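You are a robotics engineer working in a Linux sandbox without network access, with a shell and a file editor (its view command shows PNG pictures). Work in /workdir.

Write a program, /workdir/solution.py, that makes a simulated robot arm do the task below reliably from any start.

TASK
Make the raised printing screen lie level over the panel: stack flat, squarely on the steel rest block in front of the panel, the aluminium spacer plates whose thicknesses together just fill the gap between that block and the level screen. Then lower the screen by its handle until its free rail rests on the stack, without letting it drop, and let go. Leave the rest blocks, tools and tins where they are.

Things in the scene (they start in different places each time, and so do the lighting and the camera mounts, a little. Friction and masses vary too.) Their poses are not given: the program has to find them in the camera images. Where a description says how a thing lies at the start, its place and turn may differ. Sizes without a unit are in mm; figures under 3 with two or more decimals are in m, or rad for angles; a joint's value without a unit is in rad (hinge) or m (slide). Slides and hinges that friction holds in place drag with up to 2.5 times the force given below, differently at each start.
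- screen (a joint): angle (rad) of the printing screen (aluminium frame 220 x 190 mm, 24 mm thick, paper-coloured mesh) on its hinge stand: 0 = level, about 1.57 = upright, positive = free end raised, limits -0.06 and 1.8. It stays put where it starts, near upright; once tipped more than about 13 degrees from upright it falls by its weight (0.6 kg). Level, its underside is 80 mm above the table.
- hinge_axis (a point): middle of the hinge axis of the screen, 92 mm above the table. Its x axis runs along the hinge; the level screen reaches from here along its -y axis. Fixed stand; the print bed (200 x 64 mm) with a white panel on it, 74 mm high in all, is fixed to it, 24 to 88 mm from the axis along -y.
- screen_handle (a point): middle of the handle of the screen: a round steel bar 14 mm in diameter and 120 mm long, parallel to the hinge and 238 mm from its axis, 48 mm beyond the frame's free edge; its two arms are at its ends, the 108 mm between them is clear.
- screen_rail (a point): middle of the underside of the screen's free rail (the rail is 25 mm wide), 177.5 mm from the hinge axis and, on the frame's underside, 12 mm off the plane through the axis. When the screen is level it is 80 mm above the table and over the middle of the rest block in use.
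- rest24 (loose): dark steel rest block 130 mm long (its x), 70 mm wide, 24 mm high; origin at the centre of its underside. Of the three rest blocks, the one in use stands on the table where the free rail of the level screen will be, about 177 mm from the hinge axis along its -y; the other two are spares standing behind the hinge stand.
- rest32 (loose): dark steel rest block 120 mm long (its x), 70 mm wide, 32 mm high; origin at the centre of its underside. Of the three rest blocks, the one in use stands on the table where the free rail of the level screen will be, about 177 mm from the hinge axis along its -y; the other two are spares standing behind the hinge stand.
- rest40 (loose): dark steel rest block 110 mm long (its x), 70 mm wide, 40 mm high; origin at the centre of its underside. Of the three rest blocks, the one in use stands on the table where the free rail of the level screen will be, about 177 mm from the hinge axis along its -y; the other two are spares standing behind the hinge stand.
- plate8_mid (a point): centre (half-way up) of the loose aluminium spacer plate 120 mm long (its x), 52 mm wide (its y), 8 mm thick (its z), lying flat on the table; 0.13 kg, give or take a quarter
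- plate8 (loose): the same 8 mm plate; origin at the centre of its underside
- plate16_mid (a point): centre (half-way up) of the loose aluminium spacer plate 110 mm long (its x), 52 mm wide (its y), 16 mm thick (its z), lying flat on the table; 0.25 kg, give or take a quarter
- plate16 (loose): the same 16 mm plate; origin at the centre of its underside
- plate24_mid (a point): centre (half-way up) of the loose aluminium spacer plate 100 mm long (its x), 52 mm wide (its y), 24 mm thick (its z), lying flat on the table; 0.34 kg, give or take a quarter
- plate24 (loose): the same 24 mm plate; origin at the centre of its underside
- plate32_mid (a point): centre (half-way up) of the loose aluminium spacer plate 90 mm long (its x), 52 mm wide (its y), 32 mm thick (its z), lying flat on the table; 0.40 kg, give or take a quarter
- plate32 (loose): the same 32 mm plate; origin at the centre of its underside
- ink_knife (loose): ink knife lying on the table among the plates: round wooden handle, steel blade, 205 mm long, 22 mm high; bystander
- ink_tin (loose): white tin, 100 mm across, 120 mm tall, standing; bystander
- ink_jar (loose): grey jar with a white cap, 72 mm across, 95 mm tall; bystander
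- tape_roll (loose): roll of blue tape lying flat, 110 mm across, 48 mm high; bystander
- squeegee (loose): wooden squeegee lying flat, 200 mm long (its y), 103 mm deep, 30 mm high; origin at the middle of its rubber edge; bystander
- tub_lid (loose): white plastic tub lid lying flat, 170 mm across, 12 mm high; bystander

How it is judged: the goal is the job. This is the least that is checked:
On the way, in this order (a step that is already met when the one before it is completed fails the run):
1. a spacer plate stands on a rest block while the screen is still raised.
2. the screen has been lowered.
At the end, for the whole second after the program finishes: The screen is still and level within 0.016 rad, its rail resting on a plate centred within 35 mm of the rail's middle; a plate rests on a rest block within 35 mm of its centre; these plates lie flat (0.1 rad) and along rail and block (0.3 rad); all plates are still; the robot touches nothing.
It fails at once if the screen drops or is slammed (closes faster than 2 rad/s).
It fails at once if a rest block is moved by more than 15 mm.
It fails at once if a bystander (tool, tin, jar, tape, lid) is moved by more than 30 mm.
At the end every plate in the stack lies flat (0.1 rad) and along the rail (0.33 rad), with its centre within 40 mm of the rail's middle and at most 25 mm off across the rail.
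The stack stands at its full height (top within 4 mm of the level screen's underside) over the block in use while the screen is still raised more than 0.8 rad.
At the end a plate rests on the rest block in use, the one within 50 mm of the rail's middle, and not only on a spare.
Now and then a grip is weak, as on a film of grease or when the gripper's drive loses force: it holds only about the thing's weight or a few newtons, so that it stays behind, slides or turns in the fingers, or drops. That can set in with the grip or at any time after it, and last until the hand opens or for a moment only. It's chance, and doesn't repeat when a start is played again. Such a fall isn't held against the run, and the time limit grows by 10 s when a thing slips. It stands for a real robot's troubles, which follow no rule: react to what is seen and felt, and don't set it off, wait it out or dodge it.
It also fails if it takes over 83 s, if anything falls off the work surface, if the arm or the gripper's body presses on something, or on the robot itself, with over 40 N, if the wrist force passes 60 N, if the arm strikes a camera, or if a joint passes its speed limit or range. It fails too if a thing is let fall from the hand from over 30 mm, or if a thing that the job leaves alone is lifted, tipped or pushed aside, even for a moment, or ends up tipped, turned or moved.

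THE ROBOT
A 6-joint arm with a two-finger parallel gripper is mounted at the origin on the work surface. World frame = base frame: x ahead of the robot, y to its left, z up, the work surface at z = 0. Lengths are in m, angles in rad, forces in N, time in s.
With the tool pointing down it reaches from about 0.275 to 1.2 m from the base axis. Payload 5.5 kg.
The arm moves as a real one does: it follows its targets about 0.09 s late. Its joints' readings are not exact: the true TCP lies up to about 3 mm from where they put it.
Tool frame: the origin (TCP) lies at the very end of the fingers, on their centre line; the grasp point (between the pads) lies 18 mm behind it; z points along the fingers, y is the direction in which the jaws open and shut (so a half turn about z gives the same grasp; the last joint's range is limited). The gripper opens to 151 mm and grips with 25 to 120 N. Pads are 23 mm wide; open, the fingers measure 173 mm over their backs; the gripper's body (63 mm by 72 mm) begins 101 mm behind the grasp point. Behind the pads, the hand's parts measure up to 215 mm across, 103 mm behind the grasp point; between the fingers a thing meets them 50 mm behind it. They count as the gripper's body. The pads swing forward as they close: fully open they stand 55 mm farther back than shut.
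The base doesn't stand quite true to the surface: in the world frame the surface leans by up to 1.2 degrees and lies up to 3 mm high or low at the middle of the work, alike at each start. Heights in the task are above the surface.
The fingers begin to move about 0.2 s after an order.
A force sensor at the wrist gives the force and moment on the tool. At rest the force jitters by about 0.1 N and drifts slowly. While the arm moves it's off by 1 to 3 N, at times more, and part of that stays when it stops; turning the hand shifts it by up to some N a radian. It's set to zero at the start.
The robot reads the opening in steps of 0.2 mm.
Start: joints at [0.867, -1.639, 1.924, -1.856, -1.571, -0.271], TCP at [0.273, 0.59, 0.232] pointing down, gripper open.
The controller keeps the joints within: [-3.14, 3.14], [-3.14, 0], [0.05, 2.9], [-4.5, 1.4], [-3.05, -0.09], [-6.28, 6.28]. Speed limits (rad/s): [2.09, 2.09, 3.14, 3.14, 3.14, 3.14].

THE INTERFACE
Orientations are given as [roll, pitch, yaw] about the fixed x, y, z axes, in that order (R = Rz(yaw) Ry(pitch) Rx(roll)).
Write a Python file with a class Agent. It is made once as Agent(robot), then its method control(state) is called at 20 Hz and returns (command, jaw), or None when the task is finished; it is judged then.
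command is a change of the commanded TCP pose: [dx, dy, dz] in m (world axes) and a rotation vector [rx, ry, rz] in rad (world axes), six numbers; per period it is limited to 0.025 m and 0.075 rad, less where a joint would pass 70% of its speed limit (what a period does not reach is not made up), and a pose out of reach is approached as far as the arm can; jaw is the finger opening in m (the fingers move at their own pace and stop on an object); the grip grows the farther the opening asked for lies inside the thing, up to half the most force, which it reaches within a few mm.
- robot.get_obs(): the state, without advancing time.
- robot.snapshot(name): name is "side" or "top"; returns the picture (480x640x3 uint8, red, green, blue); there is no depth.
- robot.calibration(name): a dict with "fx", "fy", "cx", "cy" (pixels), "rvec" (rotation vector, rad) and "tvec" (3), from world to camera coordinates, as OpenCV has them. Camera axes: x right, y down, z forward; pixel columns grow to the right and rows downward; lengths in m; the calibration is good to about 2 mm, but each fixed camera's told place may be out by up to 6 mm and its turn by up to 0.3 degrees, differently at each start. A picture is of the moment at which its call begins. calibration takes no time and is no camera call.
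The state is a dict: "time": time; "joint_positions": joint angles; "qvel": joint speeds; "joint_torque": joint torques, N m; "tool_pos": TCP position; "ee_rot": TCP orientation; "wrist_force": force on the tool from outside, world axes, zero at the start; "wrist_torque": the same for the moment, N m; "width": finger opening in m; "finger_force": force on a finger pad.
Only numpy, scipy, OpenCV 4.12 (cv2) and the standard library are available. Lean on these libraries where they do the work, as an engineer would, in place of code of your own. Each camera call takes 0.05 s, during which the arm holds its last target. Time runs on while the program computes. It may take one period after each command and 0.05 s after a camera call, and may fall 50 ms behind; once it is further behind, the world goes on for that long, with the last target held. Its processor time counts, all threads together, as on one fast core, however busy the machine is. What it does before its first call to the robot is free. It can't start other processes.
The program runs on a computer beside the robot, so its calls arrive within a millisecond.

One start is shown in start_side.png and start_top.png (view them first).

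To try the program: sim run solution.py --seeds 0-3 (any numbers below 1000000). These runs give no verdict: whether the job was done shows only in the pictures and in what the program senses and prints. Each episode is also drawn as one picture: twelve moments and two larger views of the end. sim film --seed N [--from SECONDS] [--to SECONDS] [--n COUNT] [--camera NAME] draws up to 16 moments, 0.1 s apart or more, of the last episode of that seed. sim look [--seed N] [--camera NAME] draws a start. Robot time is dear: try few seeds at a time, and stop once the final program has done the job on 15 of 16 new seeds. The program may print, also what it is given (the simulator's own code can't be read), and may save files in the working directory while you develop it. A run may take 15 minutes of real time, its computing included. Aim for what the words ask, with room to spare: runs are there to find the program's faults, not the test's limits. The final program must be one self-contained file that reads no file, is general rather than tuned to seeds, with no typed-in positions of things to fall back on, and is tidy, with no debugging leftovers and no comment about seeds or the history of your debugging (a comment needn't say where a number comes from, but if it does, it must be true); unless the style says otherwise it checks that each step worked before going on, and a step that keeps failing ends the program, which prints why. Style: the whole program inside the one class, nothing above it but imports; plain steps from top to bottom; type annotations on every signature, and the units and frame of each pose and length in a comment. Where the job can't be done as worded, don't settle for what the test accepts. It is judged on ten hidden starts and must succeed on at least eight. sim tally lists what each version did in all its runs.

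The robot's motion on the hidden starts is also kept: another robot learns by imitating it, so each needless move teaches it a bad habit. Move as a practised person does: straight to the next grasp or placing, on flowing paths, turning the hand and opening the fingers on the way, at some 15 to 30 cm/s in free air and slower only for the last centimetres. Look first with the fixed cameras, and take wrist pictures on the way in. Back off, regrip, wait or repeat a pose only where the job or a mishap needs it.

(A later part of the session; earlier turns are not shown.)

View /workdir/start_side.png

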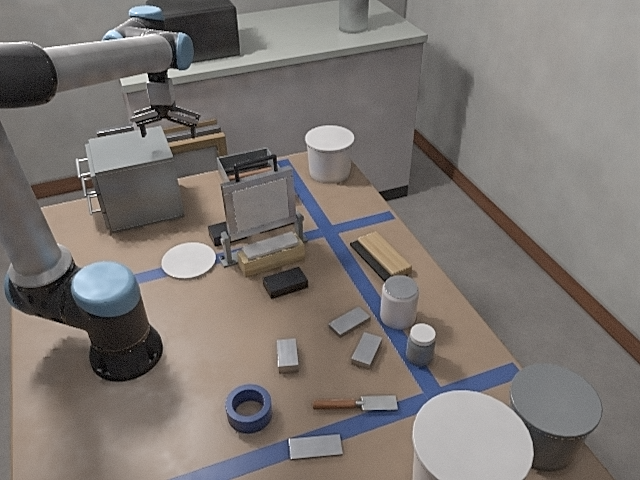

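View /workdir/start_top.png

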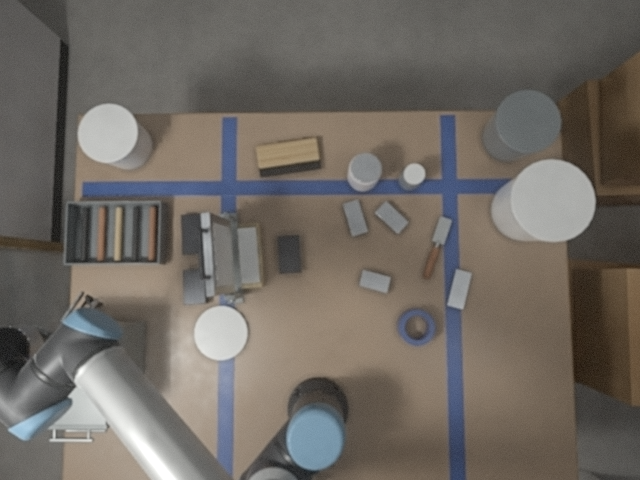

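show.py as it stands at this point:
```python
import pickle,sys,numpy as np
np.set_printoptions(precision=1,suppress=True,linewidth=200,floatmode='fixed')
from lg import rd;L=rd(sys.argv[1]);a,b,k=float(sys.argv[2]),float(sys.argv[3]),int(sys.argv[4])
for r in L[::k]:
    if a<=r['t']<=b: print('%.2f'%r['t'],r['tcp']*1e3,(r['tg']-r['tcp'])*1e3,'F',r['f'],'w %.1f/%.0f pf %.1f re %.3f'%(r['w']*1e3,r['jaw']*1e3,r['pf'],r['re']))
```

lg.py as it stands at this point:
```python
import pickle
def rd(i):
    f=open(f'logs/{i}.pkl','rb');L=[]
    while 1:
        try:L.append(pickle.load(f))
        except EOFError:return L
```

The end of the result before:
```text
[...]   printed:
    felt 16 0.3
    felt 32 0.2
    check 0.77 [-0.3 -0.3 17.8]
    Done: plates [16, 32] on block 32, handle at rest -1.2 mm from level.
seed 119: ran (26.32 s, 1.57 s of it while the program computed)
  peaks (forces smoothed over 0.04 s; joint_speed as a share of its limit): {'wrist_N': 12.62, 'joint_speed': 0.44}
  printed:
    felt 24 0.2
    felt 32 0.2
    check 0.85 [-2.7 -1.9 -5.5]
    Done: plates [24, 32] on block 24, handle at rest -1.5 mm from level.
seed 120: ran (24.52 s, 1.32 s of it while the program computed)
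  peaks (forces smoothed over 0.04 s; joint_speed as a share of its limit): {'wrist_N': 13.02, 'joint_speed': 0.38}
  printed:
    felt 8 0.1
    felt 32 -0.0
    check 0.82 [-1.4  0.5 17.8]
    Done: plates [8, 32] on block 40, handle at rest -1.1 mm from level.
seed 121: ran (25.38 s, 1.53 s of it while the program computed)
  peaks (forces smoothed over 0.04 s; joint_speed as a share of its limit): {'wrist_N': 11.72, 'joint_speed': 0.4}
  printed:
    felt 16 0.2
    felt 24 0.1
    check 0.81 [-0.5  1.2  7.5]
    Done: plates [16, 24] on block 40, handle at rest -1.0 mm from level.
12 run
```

```bash
cd /workdir; python3 show.py 115 6.2 10.2 1; echo; python3 show.py 116 6.2 10 1; python3 - <<'E'
from lg import rd
import numpy as np
for i in [104,108,*range(112,122)]:
    L=rd(i);h=[r for r in L if r['jaw']<.013][14:]
    print(i,'handle pf %.1f..%.1f'%(min(r['pf'] for r in h),max(r['pf'] for r in h)),'w %.1f'%(max(r['w'] for r in h)*1e3),np.round(np.ptp([r['f'] for r in h],axis=0),1), 'maxdt %.2f'%np.diff([r['t'] for r in L[1:]]).max())
E
```

```text
6.22 [ 359.1 -431.8   20.1] [  0.1  -0.4 -11.5] F [-0.4  1.4 -1.0] w 76.0/76 pf 0.0 re 0.001
6.27 [ 359.1 -432.0   15.3] [  0.1  -0.2 -11.2] F [-0.1  0.6 -0.2] w 76.0/76 pf 0.0 re 0.001
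6.32 [ 359.2 -432.1   10.8] [  0.0  -0.1 -10.0] F [0.5 0.8 1.1] w 76.0/76 pf 0.0 re 0.000
6.37 [ 359.2 -432.2    6.5] [-0.0 -0.0 -6.8] F [-0.2 -0.2 -0.8] w 76.0/76 pf 0.0 re 0.000
6.42 [ 359.2 -432.1    2.8] [-0.0 -0.1 -3.2] F [ 0.0  0.5 -0.9] w 76.0/49 pf 0.0 re 0.000
6.47 [ 359.1 -431.9    0.4] [ 0.1 -0.3 -0.8] F [-0.2  1.0 -0.7] w 76.0/49 pf 0.0 re 0.001
6.52 [ 359.1 -431.9   -0.4] [ 0.1 -0.3  0.0] F [ 0.1  0.8 -0.1] w 76.0/49 pf 0.0 re 0.001
6.57 [ 359.2 -432.0   -0.5] [ 0.0 -0.2  0.1] F [0.1 0.6 0.1] w 76.0/49 pf 0.0 re 0.000
6.62 [ 359.2 -432.1   -0.5] [ 0.0 -0.1  0.1] F [0.2 0.6 0.4] w 76.0/49 pf 0.0 re 0.000
6.67 [ 359.2 -432.2   -0.4] [-0.0 -0.0  0.1] F [0.3 0.7 0.1] w 69.7/49 pf 0.0 re 0.000
6.72 [ 359.2 -432.1   -0.4] [-0.0 -0.1  0.0] F [ 0.1  0.6 -0.1] w 61.7/49 pf 0.0 re 0.000
6.77 [ 359.2 -432.2   -0.3] [-0.0  0.0 -0.0] F [0.2 0.7 0.0] w 53.8/49 pf 0.0 re 0.000
6.82 [ 359.4 -432.5   -0.0] [-0.2  0.3 -0.3] F [-0.2  3.2  7.4] w 50.6/49 pf 35.4 re 0.001
6.87 [ 359.4 -432.5   -0.0] [-0.2  0.3  0.8] F [-0.5  2.4  6.8] w 50.4/49 pf 36.0 re 0.001
6.92 [ 359.4 -432.4    0.0] [-0.2  0.2  4.1] F [0.6 0.2 1.4] w 50.4/49 pf 35.8 re 0.001
6.97 [ 359.2 -432.1    0.4] [-0.0 -0.1  9.2] F [ 0.5  0.6 -3.8] w 50.4/49 pf 36.0 re 0.000
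7.02 [ 359.1 -431.7    2.4] [ 0.2 -0.5 15.0] F [ 0.4  0.5 -4.6] w 50.4/49 pf 36.0 re 0.001
7.07 [ 359.0 -431.6    6.7] [ 0.2 -0.6 20.8] F [ 0.6  0.1 -5.2] w 50.4/49 pf 36.0 re 0.001
7.12 [ 359.0 -431.5   13.1] [ 0.2 -0.7 26.6] F [-0.3 -0.7 -4.9] w 50.4/49 pf 36.0 re 0.002
7.17 [ 359.0 -431.5   21.9] [ 0.4 -0.5 30.5] F [ 1.1 -0.5 -4.3] w 50.4/49 pf 36.0 re 0.006
7.22 [ 359.0 -431.5   32.7] [ 1.2  1.2 29.9] F [ 0.5  0.7 -3.3] w 50.4/49 pf 36.0 re 0.014
7.27 [ 359.2 -431.7   44.9] [ 2.7  4.6 26.3] F [ 0.1 -0.9 -1.2] w 50.4/49 pf 36.0 re 0.021
7.32 [ 359.9 -431.0   56.5] [ 4.6  8.8 21.7] F [-0.1 -0.9 -1.5] w 50.4/49 pf 36.0 re 0.024
7.37 [ 361.3 -428.8   66.3] [ 6.6 13.1 17.7] F [-0.4 -1.2 -2.1] w 50.4/49 pf 36.0 re 0.026
7.42 [ 363.4 -424.8   74.3] [ 9.0 17.6 14.2] F [-0.6 -1.0 -0.3] w 50.4/49 pf 36.0 re 0.028
7.47 [ 366.4 -419.2   80.8] [11.8 22.9 10.7] F [-1.3 -1.7 -1.8] w 50.4/49 pf 36.0 re 0.033
7.52 [ 370.3 -411.8   86.0] [14.3 27.7  6.8] F [-0.7 -1.3 -0.6] w 50.4/49 pf 36.0 re 0.037
7.57 [ 375.4 -402.2   89.8] [15.7 30.4  3.2] F [-0.7 -0.3 -0.2] w 50.4/49 pf 36.0 re 0.039
7.62 [ 381.4 -390.9   92.1] [16.1 31.4  0.9] F [-1.0 -0.8  0.3] w 50.4/49 pf 36.0 re 0.041
7.67 [ 387.8 -378.7   92.9] [16.3 31.5  0.1] F [-0.1  1.2 -2.7] w 50.4/49 pf 36.0 re 0.041
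7.72 [ 394.2 -366.2   93.0] [16.4 31.4  0.0] F [-1.2  1.6 -3.1] w 50.4/49 pf 36.0 re 0.041
7.77 [ 400.6 -353.8   92.9] [16.4 31.3  0.1] F [ 0.1  1.2 -2.9] w 50.4/49 pf 36.0 re 0.041
7.82 [ 407.1 -341.4   92.9] [16.5 31.2  0.1] F [ 1.2  0.9 -2.9] w 50.4/49 pf 36.0 re 0.041
7.87 [ 413.6 -329.0   92.9] [16.5 31.1  0.1] F [-0.9  1.8 -1.9] w 50.4/49 pf 36.0 re 0.041
7.92 [ 420.1 -316.7   92.8] [16.5 31.2  0.2] F [ 1.4  0.1 -1.1] w 50.4/49 pf 36.0 re 0.041
7.97 [ 426.6 -304.4   92.8] [16.5 31.1  0.2] F [ 1.9 -0.0 -3.1] w 50.4/49 pf 36.0 re 0.041
8.02 [ 433.1 -292.1   92.8] [16.5 31.1  0.2] F [ 1.8  0.5 -1.8] w 50.4/49 pf 36.0 re 0.041
8.07 [ 439.6 -279.9   92.9] [16.4 31.2  0.1] F [ 0.7  0.9 -2.3] w 50.4/49 pf 36.0 re 0.041
8.12 [ 446.1 -267.5   92.9] [16.5 31.2  0.1] F [-0.8  0.4 -2.1] w 50.4/49 pf 36.0 re 0.041
8.17 [ 452.5 -255.2   92.8] [16.5 31.1  0.2] F [-0.1  0.3 -2.9] w 50.4/49 pf 36.0 re 0.041
8.22 [ 459.1 -242.9   92.9] [16.5 31.2  0.1] F [-0.0  2.1 -1.5] w 50.4/49 pf 36.0 re 0.041
8.27 [ 465.6 -230.6   92.9] [16.5 31.2  0.1] F [-0.7  1.1 -2.0] w 50.4/49 pf 36.0 re 0.041
8.32 [ 472.1 -218.3   92.9] [16.5 31.2  0.1] F [ 0.9  1.0 -3.0] w 50.4/49 pf 36.0 re 0.041
8.37 [ 478.6 -205.9   92.8] [16.5 31.2  0.2] F [ 0.7  1.0 -2.0] w 50.4/49 pf 36.0 re 0.041
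8.42 [ 485.0 -193.7   92.9] [16.5 31.2  0.1] F [ 0.0  0.6 -0.8] w 50.4/49 pf 36.0 re 0.041
8.47 [ 491.5 -181.3   92.8] [16.5 31.2  0.2] F [-0.1 -0.0 -0.9] w 50.4/49 pf 36.0 re 0.041
8.52 [ 498.0 -169.0   92.8] [16.5 31.2  0.2] F [-0.2  0.1 -0.8] w 50.4/49 pf 36.0 re 0.041
8.57 [ 504.5 -156.7   92.8] [16.5 31.2  0.2] F [ 0.6  2.1 -1.7] w 50.4/49 pf 36.0 re 0.041
8.62 [ 511.0 -144.4   92.8] [16.5 31.2  0.2] F [-1.1  2.3 -2.7] w 50.4/49 pf 36.0 re 0.041
8.67 [ 517.5 -132.1   92.9] [16.5 31.2  0.1] F [-0.5  0.9 -3.4] w 50.4/49 pf 36.0 re 0.041
8.72 [ 524.0 -119.8   92.8] [16.6 31.2  0.2] F [-0.3  0.3 -3.3] w 50.4/49 pf 36.0 re 0.041
8.77 [ 530.5 -107.5   92.8] [16.5 31.3  0.2] F [-0.3  0.5 -3.4] w 51.2/49 pf 19.4 re 0.041
8.82 [537.0 -95.2  92.9] [16.6 31.3  0.1] F [-0.5  0.6 -4.1] w 50.6/49 pf 30.5 re 0.041
8.87 [543.5 -82.9  92.9] [16.5 31.3  0.1] F [ 1.7  0.8 -3.9] w 50.4/49 pf 34.1 re 0.041
8.92 [550.0 -70.6  92.8] [16.6 31.3  0.2] F [ 1.0  1.4 -2.1] w 50.4/49 pf 34.1 re 0.041
8.97 [556.4 -58.3  92.8] [16.6 31.3  0.0] F [-0.8  0.4 -2.0] w 50.4/49 pf 34.1 re 0.041
9.02 [563.0 -46.0  92.8] [16.5 31.3 -0.9] F [ 0.3  0.1 -2.0] w 50.4/49 pf 34.1 re 0.041
9.07 [569.5 -33.7  92.7] [15.9 30.2 -2.8] F [ 1.1  0.7 -2.4] w 50.4/49 pf 34.1 re 0.040
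9.12 [576.0 -21.5  92.2] [14.2 27.0 -5.3] F [ 0.9  0.6 -2.0] w 50.4/49 pf 34.1 re 0.036
9.17 [582.2  -9.9  90.8] [11.4 21.9 -8.0] F [ 1.4  1.7 -2.0] w 50.4/49 pf 34.1 re 0.030
9.22 [587.5   0.1  88.4] [  8.2  15.9 -10.3] F [ 1.5  3.1 -1.2] w 50.4/49 pf 34.1 re 0.024
9.27 [591.6   8.0  84.9] [  5.2  10.1 -12.5] F [ 1.4  4.5 -0.8] w 50.4/49 pf 34.1 re 0.018
9.32 [594.5  13.5  80.5] [  2.5   4.9 -15.2] F [ 1.1  4.0 -1.5] w 50.4/49 pf 34.1 re 0.013
9.37 [596.2  16.7  75.3] [  0.8   1.6 -15.6] F [ 2.0  3.8 -1.2] w 50.4/49 pf 34.1 re 0.008
9.42 [596.9  18.0  69.0] [  0.1   0.3 -12.7] F [ 2.1  3.1 -2.6] w 50.4/49 pf 34.1 re 0.004
9.47 [596.8  18.5  62.9] [ 0.1 -0.1 -9.0] F [ 0.9  1.8 -3.8] w 50.4/49 pf 34.1 re 0.002
9.52 [596.6  18.5  58.2] [ 0.4 -0.2 -6.8] F [ 1.2  1.7 -3.8] w 50.4/49 pf 34.1 re 0.001
9.57 [596.5  18.5  54.9] [ 0.5 -0.2 -6.0] F [ 1.0  1.8 -2.7] w 50.4/49 pf 34.1 re 0.001
9.62 [596.6  18.5  52.3] [ 0.4 -0.1 -5.9] F [ 0.9  1.7 -2.2] w 50.4/49 pf 34.1 re 0.001
9.67 [596.7  18.4  50.0] [ 0.2 -0.0 -5.3] F [ 0.3  1.3 -2.0] w 50.4/49 pf 34.1 re 0.001
9.72 [596.7  18.4  47.5] [ 0.2 -0.0 -3.6] F [ 1.3  1.8 -2.4] w 50.4/49 pf 34.1 re 0.000
9.77 [596.7  18.4  45.5] [ 0.3 -0.1 -2.2] F [ 1.0  1.6 -2.8] w 50.4/49 pf 34.1 re 0.001
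9.82 [596.6  18.4  44.2] [ 0.4 -0.1 -1.6] F [ 0.5  1.6 -2.9] w 50.4/49 pf 34.1 re 0.001
9.87 [596.6  18.5  43.3] [ 0.3 -0.1 -1.5] F [ 1.1  0.9 -2.5] w 50.4/49 pf 34.1 re 0.001
9.92 [596.7  18.4  42.7] [ 0.2 -0.1  0.0] F [-2.2  1.9  7.7] w 50.4/49 pf 35.1 re 0.001
9.97 [597.2  18.2  42.6] [-0.3  0.1  0.1] F [-1.5  2.3 11.5] w 50.4/68 pf 35.3 re 0.001
10.02 [597.3  18.3  42.7] [-0.4  0.1 -0.1] F [1.6 1.2 1.0] w 50.4/68 pf 34.3 re 0.001
10.07 [597.2  18.3  42.8] [-0.2  0.1 -0.1] F [1.2 1.3 0.3] w 50.4/68 pf 34.3 re 0.000
10.12 [597.1  18.3  42.7] [-0.2  0.1 -0.1] F [1.3 1.3 0.4] w 50.4/68 pf 34.3 re 0.000
10.17 [597.1  18.3  42.8] [-0.1  0.1 -0.1] F [1.3 1.4 0.4] w 50.4/68 pf 34.3 re 0.000

6.24 [ 382.8 -291.5    6.8] [ 0.1 -0.1 -3.1] F [-1.9 -2.0 -0.1] w 76.0/49 pf 0.0 re 0.000
6.29 [ 382.8 -291.4    4.5] [ 0.2 -0.3 -0.8] F [-2.5 -1.7 -1.4] w 76.0/49 pf 0.0 re 0.001
6.34 [ 382.7 -291.4    3.6] [ 0.2 -0.3  0.0] F [-2.3 -1.9 -0.2] w 76.0/49 pf 0.0 re 0.001
6.39 [ 382.8 -291.4    3.5] [ 0.1 -0.2  0.2] F [-2.3 -2.4  0.2] w 76.0/49 pf 0.0 re 0.001
6.44 [ 382.9 -291.6    3.6] [ 0.0 -0.1  0.1] F [-2.2 -2.3  0.3] w 76.0/49 pf 0.0 re 0.000
6.49 [ 382.9 -291.6    3.6] [-0.0  0.0  0.0] F [-2.3 -2.4  0.1] w 69.7/49 pf 0.0 re 0.000
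6.54 [ 382.9 -291.7    3.7] [-0.0  0.0 -0.0] F [-2.2 -2.3  0.1] w 61.7/49 pf 0.0 re 0.000
6.59 [ 383.0 -291.6    3.7] [-0.0  0.0 -0.0] F [-2.2 -2.3  0.2] w 53.8/49 pf 0.0 re 0.000
6.64 [ 383.1 -292.0    4.0] [-0.2  0.3 -0.3] F [-4.7  0.4 10.7] w 50.6/49 pf 38.2 re 0.001
6.69 [ 383.1 -292.0    4.0] [-0.2  0.4  0.8] F [-4.0 -0.8  8.8] w 50.6/49 pf 38.7 re 0.001
6.74 [ 383.1 -292.0    4.1] [-0.2  0.4  4.1] F [-1.8 -2.9  2.0] w 50.6/49 pf 38.4 re 0.001
6.79 [ 382.9 -291.6    4.5] [ 0.0 -0.1  9.3] F [-1.7 -2.3 -4.8] w 50.6/49 pf 38.7 re 0.000
6.84 [ 382.6 -291.1    6.4] [ 0.3 -0.5 15.2] F [-1.9 -2.6 -4.9] w 50.6/49 pf 38.7 re 0.001
6.89 [ 382.5 -291.0   10.6] [ 0.4 -0.7 21.0] F [-2.1 -3.0 -5.3] w 50.6/49 pf 38.7 re 0.002
6.94 [ 382.5 -291.0   17.1] [ 0.4 -0.7 26.8] F [-2.7 -2.6 -5.8] w 50.6/49 pf 38.7 re 0.002
6.99 [ 382.5 -290.9   25.9] [ 0.6 -0.4 29.9] F [-2.3 -2.3 -5.1] w 50.6/49 pf 38.7 re 0.008
7.04 [ 382.5 -291.0   36.8] [ 1.4  1.7 28.6] F [-1.5 -2.4 -4.7] w 50.6/49 pf 38.7 re 0.016
7.09 [ 382.8 -291.0   48.7] [ 2.7  5.4 24.7] F [-3.5 -3.2 -2.7] w 50.6/49 pf 38.7 re 0.023
7.14 [ 383.6 -290.1   59.6] [ 4.3  9.8 20.4] F [-3.8 -3.7 -0.5] w 50.6/49 pf 38.7 re 0.027
7.19 [ 385.0 -287.5   68.7] [ 6.1 14.5 16.6] F [-3.1 -3.5 -2.1] w 50.6/49 pf 38.7 re 0.029
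7.24 [ 386.9 -283.0   76.2] [ 8.3 19.5 13.2] F [-3.0 -4.5 -2.7] w 50.6/49 pf 38.7 re 0.033
7.29 [ 389.7 -276.8   82.3] [10.8 25.2  9.8] F [-2.8 -4.6 -2.1] w 50.6/49 pf 38.7 re 0.038
7.34 [ 393.4 -268.4   87.1] [12.7 29.6  5.9] F [-3.9 -4.4 -2.1] w 50.6/49 pf 38.7 re 0.042
7.39 [ 398.0 -257.9   90.4] [13.7 31.9  2.6] F [-4.9 -4.8 -2.0] w 50.6/49 pf 38.7 re 0.045
7.44 [ 403.4 -245.8   92.3] [14.0 32.6  0.7] F [-2.7 -5.0 -2.6] w 50.6/49 pf 38.7 re 0.046
7.49 [ 408.9 -233.1   92.9] [14.1 32.6  0.1] F [-2.7 -3.7 -3.3] w 50.6/49 pf 38.7 re 0.046
7.54 [ 414.3 -220.1   92.9] [14.2 32.5  0.1] F [-2.6 -3.0 -3.3] w 50.6/49 pf 38.7 re 0.046
7.59 [ 419.9 -207.2   92.8] [14.3 32.4  0.2] F [-1.7 -1.9 -4.1] w 50.6/49 pf 38.7 re 0.046
7.64 [ 425.5 -194.5   92.8] [14.2 32.4  0.2] F [-1.9 -2.1 -2.8] w 50.6/49 pf 38.7 re 0.045
7.69 [ 431.1 -181.6   92.7] [14.3 32.3  0.3] F [-2.6 -1.7 -2.4] w 50.6/49 pf 38.7 re 0.045
7.74 [ 436.7 -168.9   92.8] [14.3 32.3  0.2] F [-2.8 -1.2 -2.9] w 50.6/49 pf 38.7 re 0.045
7.79 [ 442.3 -156.1   92.7] [14.3 32.3  0.3] F [-2.3 -1.3 -3.1] w 50.6/49 pf 38.7 re 0.045
7.84 [ 447.9 -143.3   92.8] [14.3 32.4  0.2] F [-1.5 -1.7 -2.6] w 50.6/49 pf 38.7 re 0.045
7.89 [ 453.4 -130.5   92.7] [14.3 32.3  0.3] F [-1.0 -2.5 -2.3] w 50.6/49 pf 38.7 re 0.045
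7.94 [ 459.0 -117.7   92.7] [14.3 32.3  0.3] F [-1.7 -3.1 -3.9] w 50.6/49 pf 38.7 re 0.045
7.99 [ 464.6 -105.0   92.8] [14.3 32.4  0.2] F [-0.6 -2.3 -1.9] w 50.6/49 pf 38.7 re 0.045
8.04 [470.2 -92.2  92.7] [14.4 32.4  0.3] F [-1.6 -2.8 -3.6] w 50.6/49 pf 38.7 re 0.045
8.09 [475.9 -79.4  92.8] [14.3 32.4  0.2] F [-0.6 -2.3 -2.9] w 50.6/49 pf 37.1 re 0.045
8.14 [481.4 -66.7  92.7] [14.4 32.4  0.3] F [-1.2 -1.6 -3.3] w 50.4/49 pf 35.0 re 0.045
8.19 [487.0 -53.9  92.8] [14.4 32.4  0.2] F [-2.1 -1.7 -4.0] w 50.4/49 pf 35.1 re 0.045
8.24 [492.6 -41.1  92.8] [14.4 32.4 -0.3] F [-1.2 -2.0 -2.9] w 50.4/49 pf 35.1 re 0.045
8.29 [498.2 -28.3  92.7] [14.2 32.1 -2.0] F [ 0.0 -2.3 -2.8] w 50.4/49 pf 35.1 re 0.045
8.34 [503.9 -15.6  92.4] [13.2 29.8 -4.5] F [-0.7 -2.7 -3.1] w 50.4/49 pf 35.1 re 0.042
8.39 [509.5  -3.2  91.4] [11.1 25.3 -7.5] F [-0.3 -0.7 -3.1] w 50.4/49 pf 35.1 re 0.037
8.44 [514.5   8.1  89.2] [  8.4  19.3 -10.2] F [ 0.9  0.6 -3.3] w 50.4/49 pf 35.1 re 0.030
8.49 [518.4  17.4  85.8] [  5.8  13.2 -12.5] F [ 0.4 -0.9 -2.8] w 50.4/49 pf 35.1 re 0.023
8.54 [521.4  24.1  81.4] [  3.4   7.7 -15.2] F [-0.1 -0.8 -2.6] w 50.4/49 pf 35.1 re 0.017
8.59 [523.3  28.6  76.1] [  1.4   3.3 -17.8] F [-0.2 -0.7 -0.6] w 50.4/49 pf 35.1 re 0.012
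8.64 [524.3  31.0  69.7] [  0.5   0.9 -16.9] F [-0.6 -0.5 -1.7] w 50.4/49 pf 35.1 re 0.006
8.69 [524.7  31.7  62.5] [  0.1   0.1 -13.1] F [-1.4 -1.1 -3.2] w 50.4/49 pf 35.1 re 0.003
8.74 [524.4  32.0  55.9] [ 0.4 -0.2 -9.0] F [-1.9 -2.5 -3.6] w 50.4/49 pf 35.1 re 0.001
8.79 [524.2  32.0  51.1] [ 0.5 -0.2 -6.8] F [-1.7 -2.9 -3.7] w 50.4/49 pf 35.1 re 0.001
8.84 [524.2  32.0  47.9] [ 0.6 -0.2 -6.0] F [-1.6 -2.1 -3.6] w 50.4/49 pf 35.1 re 0.001
8.89 [524.2  32.0  45.3] [ 0.5 -0.1 -5.9] F [-1.2 -2.1 -3.5] w 50.4/49 pf 35.1 re 0.001
8.94 [524.4  31.9  42.8] [ 0.4 -0.1 -5.2] F [-0.6 -2.4 -3.4] w 50.4/49 pf 35.1 re 0.001
8.99 [524.4  31.9  40.5] [ 0.3 -0.1 -3.5] F [-1.0 -1.8 -3.0] w 50.4/49 pf 35.1 re 0.001
9.04 [524.4  31.9  38.4] [ 0.4 -0.1 -2.1] F [-0.8 -1.6 -3.6] w 50.4/49 pf 35.1 re 0.001
9.09 [524.3  31.9  37.0] [ 0.5 -0.1 -1.5] F [-1.2 -1.9 -3.5] w 50.4/49 pf 35.1 re 0.001
9.14 [524.4  31.9  36.3] [ 0.4 -0.1 -1.4] F [-1.1 -2.1 -2.9] w 50.4/49 pf 35.1 re 0.001
9.19 [524.4  31.9  35.6] [ 0.4 -0.1 -1.4] F [-0.9 -2.3 -3.5] w 50.4/49 pf 35.1 re 0.001
9.24 [524.5  31.9  35.0] [ 0.3 -0.1 -1.5] F [-1.0 -2.0 -3.3] w 50.4/49 pf 35.1 re 0.001
9.29 [524.5  31.9  34.3] [ 0.3 -0.1 -1.5] F [-1.0 -2.1 -3.4] w 50.4/49 pf 35.1 re 0.001
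9.34 [524.5  31.9  33.6] [ 0.3 -0.1 -1.5] F [-0.7 -2.1 -3.5] w 50.4/49 pf 35.1 re 0.001
9.39 [524.8  31.8  33.1] [0.0 0.0 0.0] F [-3.3 -1.2 12.1] w 50.4/49 pf 36.5 re 0.000
9.44 [525.4  31.6  33.1] [-0.6  0.2  0.0] F [-3.6 -1.1 16.0] w 50.4/68 pf 36.9 re 0.001
9.49 [525.4  31.6  33.3] [-0.7  0.2 -0.2] F [-0.2 -2.1  0.9] w 50.4/68 pf 35.4 re 0.001
9.54 [525.2  31.7  33.3] [-0.4  0.1 -0.2] F [-0.6 -2.3  1.3] w 50.4/68 pf 35.5 re 0.001
9.59 [525.0  31.8  33.3] [-0.3  0.1 -0.2] F [-0.4 -2.2  1.2] w 50.4/68 pf 35.5 re 0.001
9.64 [525.0  31.7  33.3] [-0.2  0.1 -0.2] F [-0.2 -2.2  1.2] w 50.4/68 pf 35.5 re 0.001
9.69 [524.8  31.8  33.2] [-0.0  0.0 -0.0] F [-1.2 -1.8  0.3] w 56.7/68 pf 0.0 re 0.000
9.74 [524.8  31.8  33.1] [-0.0  0.0  1.1] F [-1.0 -1.7  0.5] w 64.7/68 pf 0.0 re 0.000
9.79 [524.8  31.8  33.2] [-0.1  0.0  4.1] F [-1.1 -2.0 -0.2] w 67.8/68 pf 0.0 re 0.000
9.84 [524.6  31.9  33.8] [ 0.1 -0.1  8.8] F [-0.9 -2.0 -0.8] w 68.0/68 pf 0.0 re 0.000
9.89 [524.4  31.9  35.8] [ 0.3 -0.1 14.2] F [-0.8 -1.3 -2.2] w 68.0/68 pf 0.0 re 0.001
9.94 [524.4  31.9  39.9] [ 0.4 -0.1 19.6] F [-0.9 -1.5 -1.0] w 68.0/68 pf 0.0 re 0.001
9.99 [524.3  32.0  46.1] [ 0.4 -0.1 25.1] F [-0.8 -2.6 -2.6] w 68.0/68 pf 0.0 re 0.001
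104 handle pf 22.2..23.7 w 12.6 [ 6.9  6.3 13.2] maxdt 0.10
108 handle pf 22.2..24.0 w 12.6 [10.4  5.4 17.6] maxdt 0.10
112 handle pf 22.0..24.3 w 12.6 [ 9.1  7.1 19.1] maxdt 0.10
113 handle pf 22.0..23.8 w 12.6 [ 7.5  8.3 18.3] maxdt 0.10
114 handle pf 22.2..23.8 w 12.6 [ 6.6  8.  17. ] maxdt 0.10
115 handle pf 22.2..23.7 w 12.6 [ 6.3  6.5 16. ] maxdt 0.81
116 handle pf 22.2..23.3 w 12.6 [ 6.9  9.7 14.6] maxdt 0.82
117 handle pf 22.0..23.4 w 12.6 [11.6  7.  12.4] maxdt 0.10
118 handle pf 22.0..23.8 w 12.6 [11.8  5.8 18.4] maxdt 0.10
119 handle pf 22.1..23.6 w 12.6 [10.7  8.  14.5] maxdt 0.10
120 handle pf 22.2..23.3 w 12.6 [7.8 8.3 7.8] maxdt 0.10
121 handle pf 22.2..23.5 w 12.6 [9.7 7.1 9.1] maxdt 0.10
```

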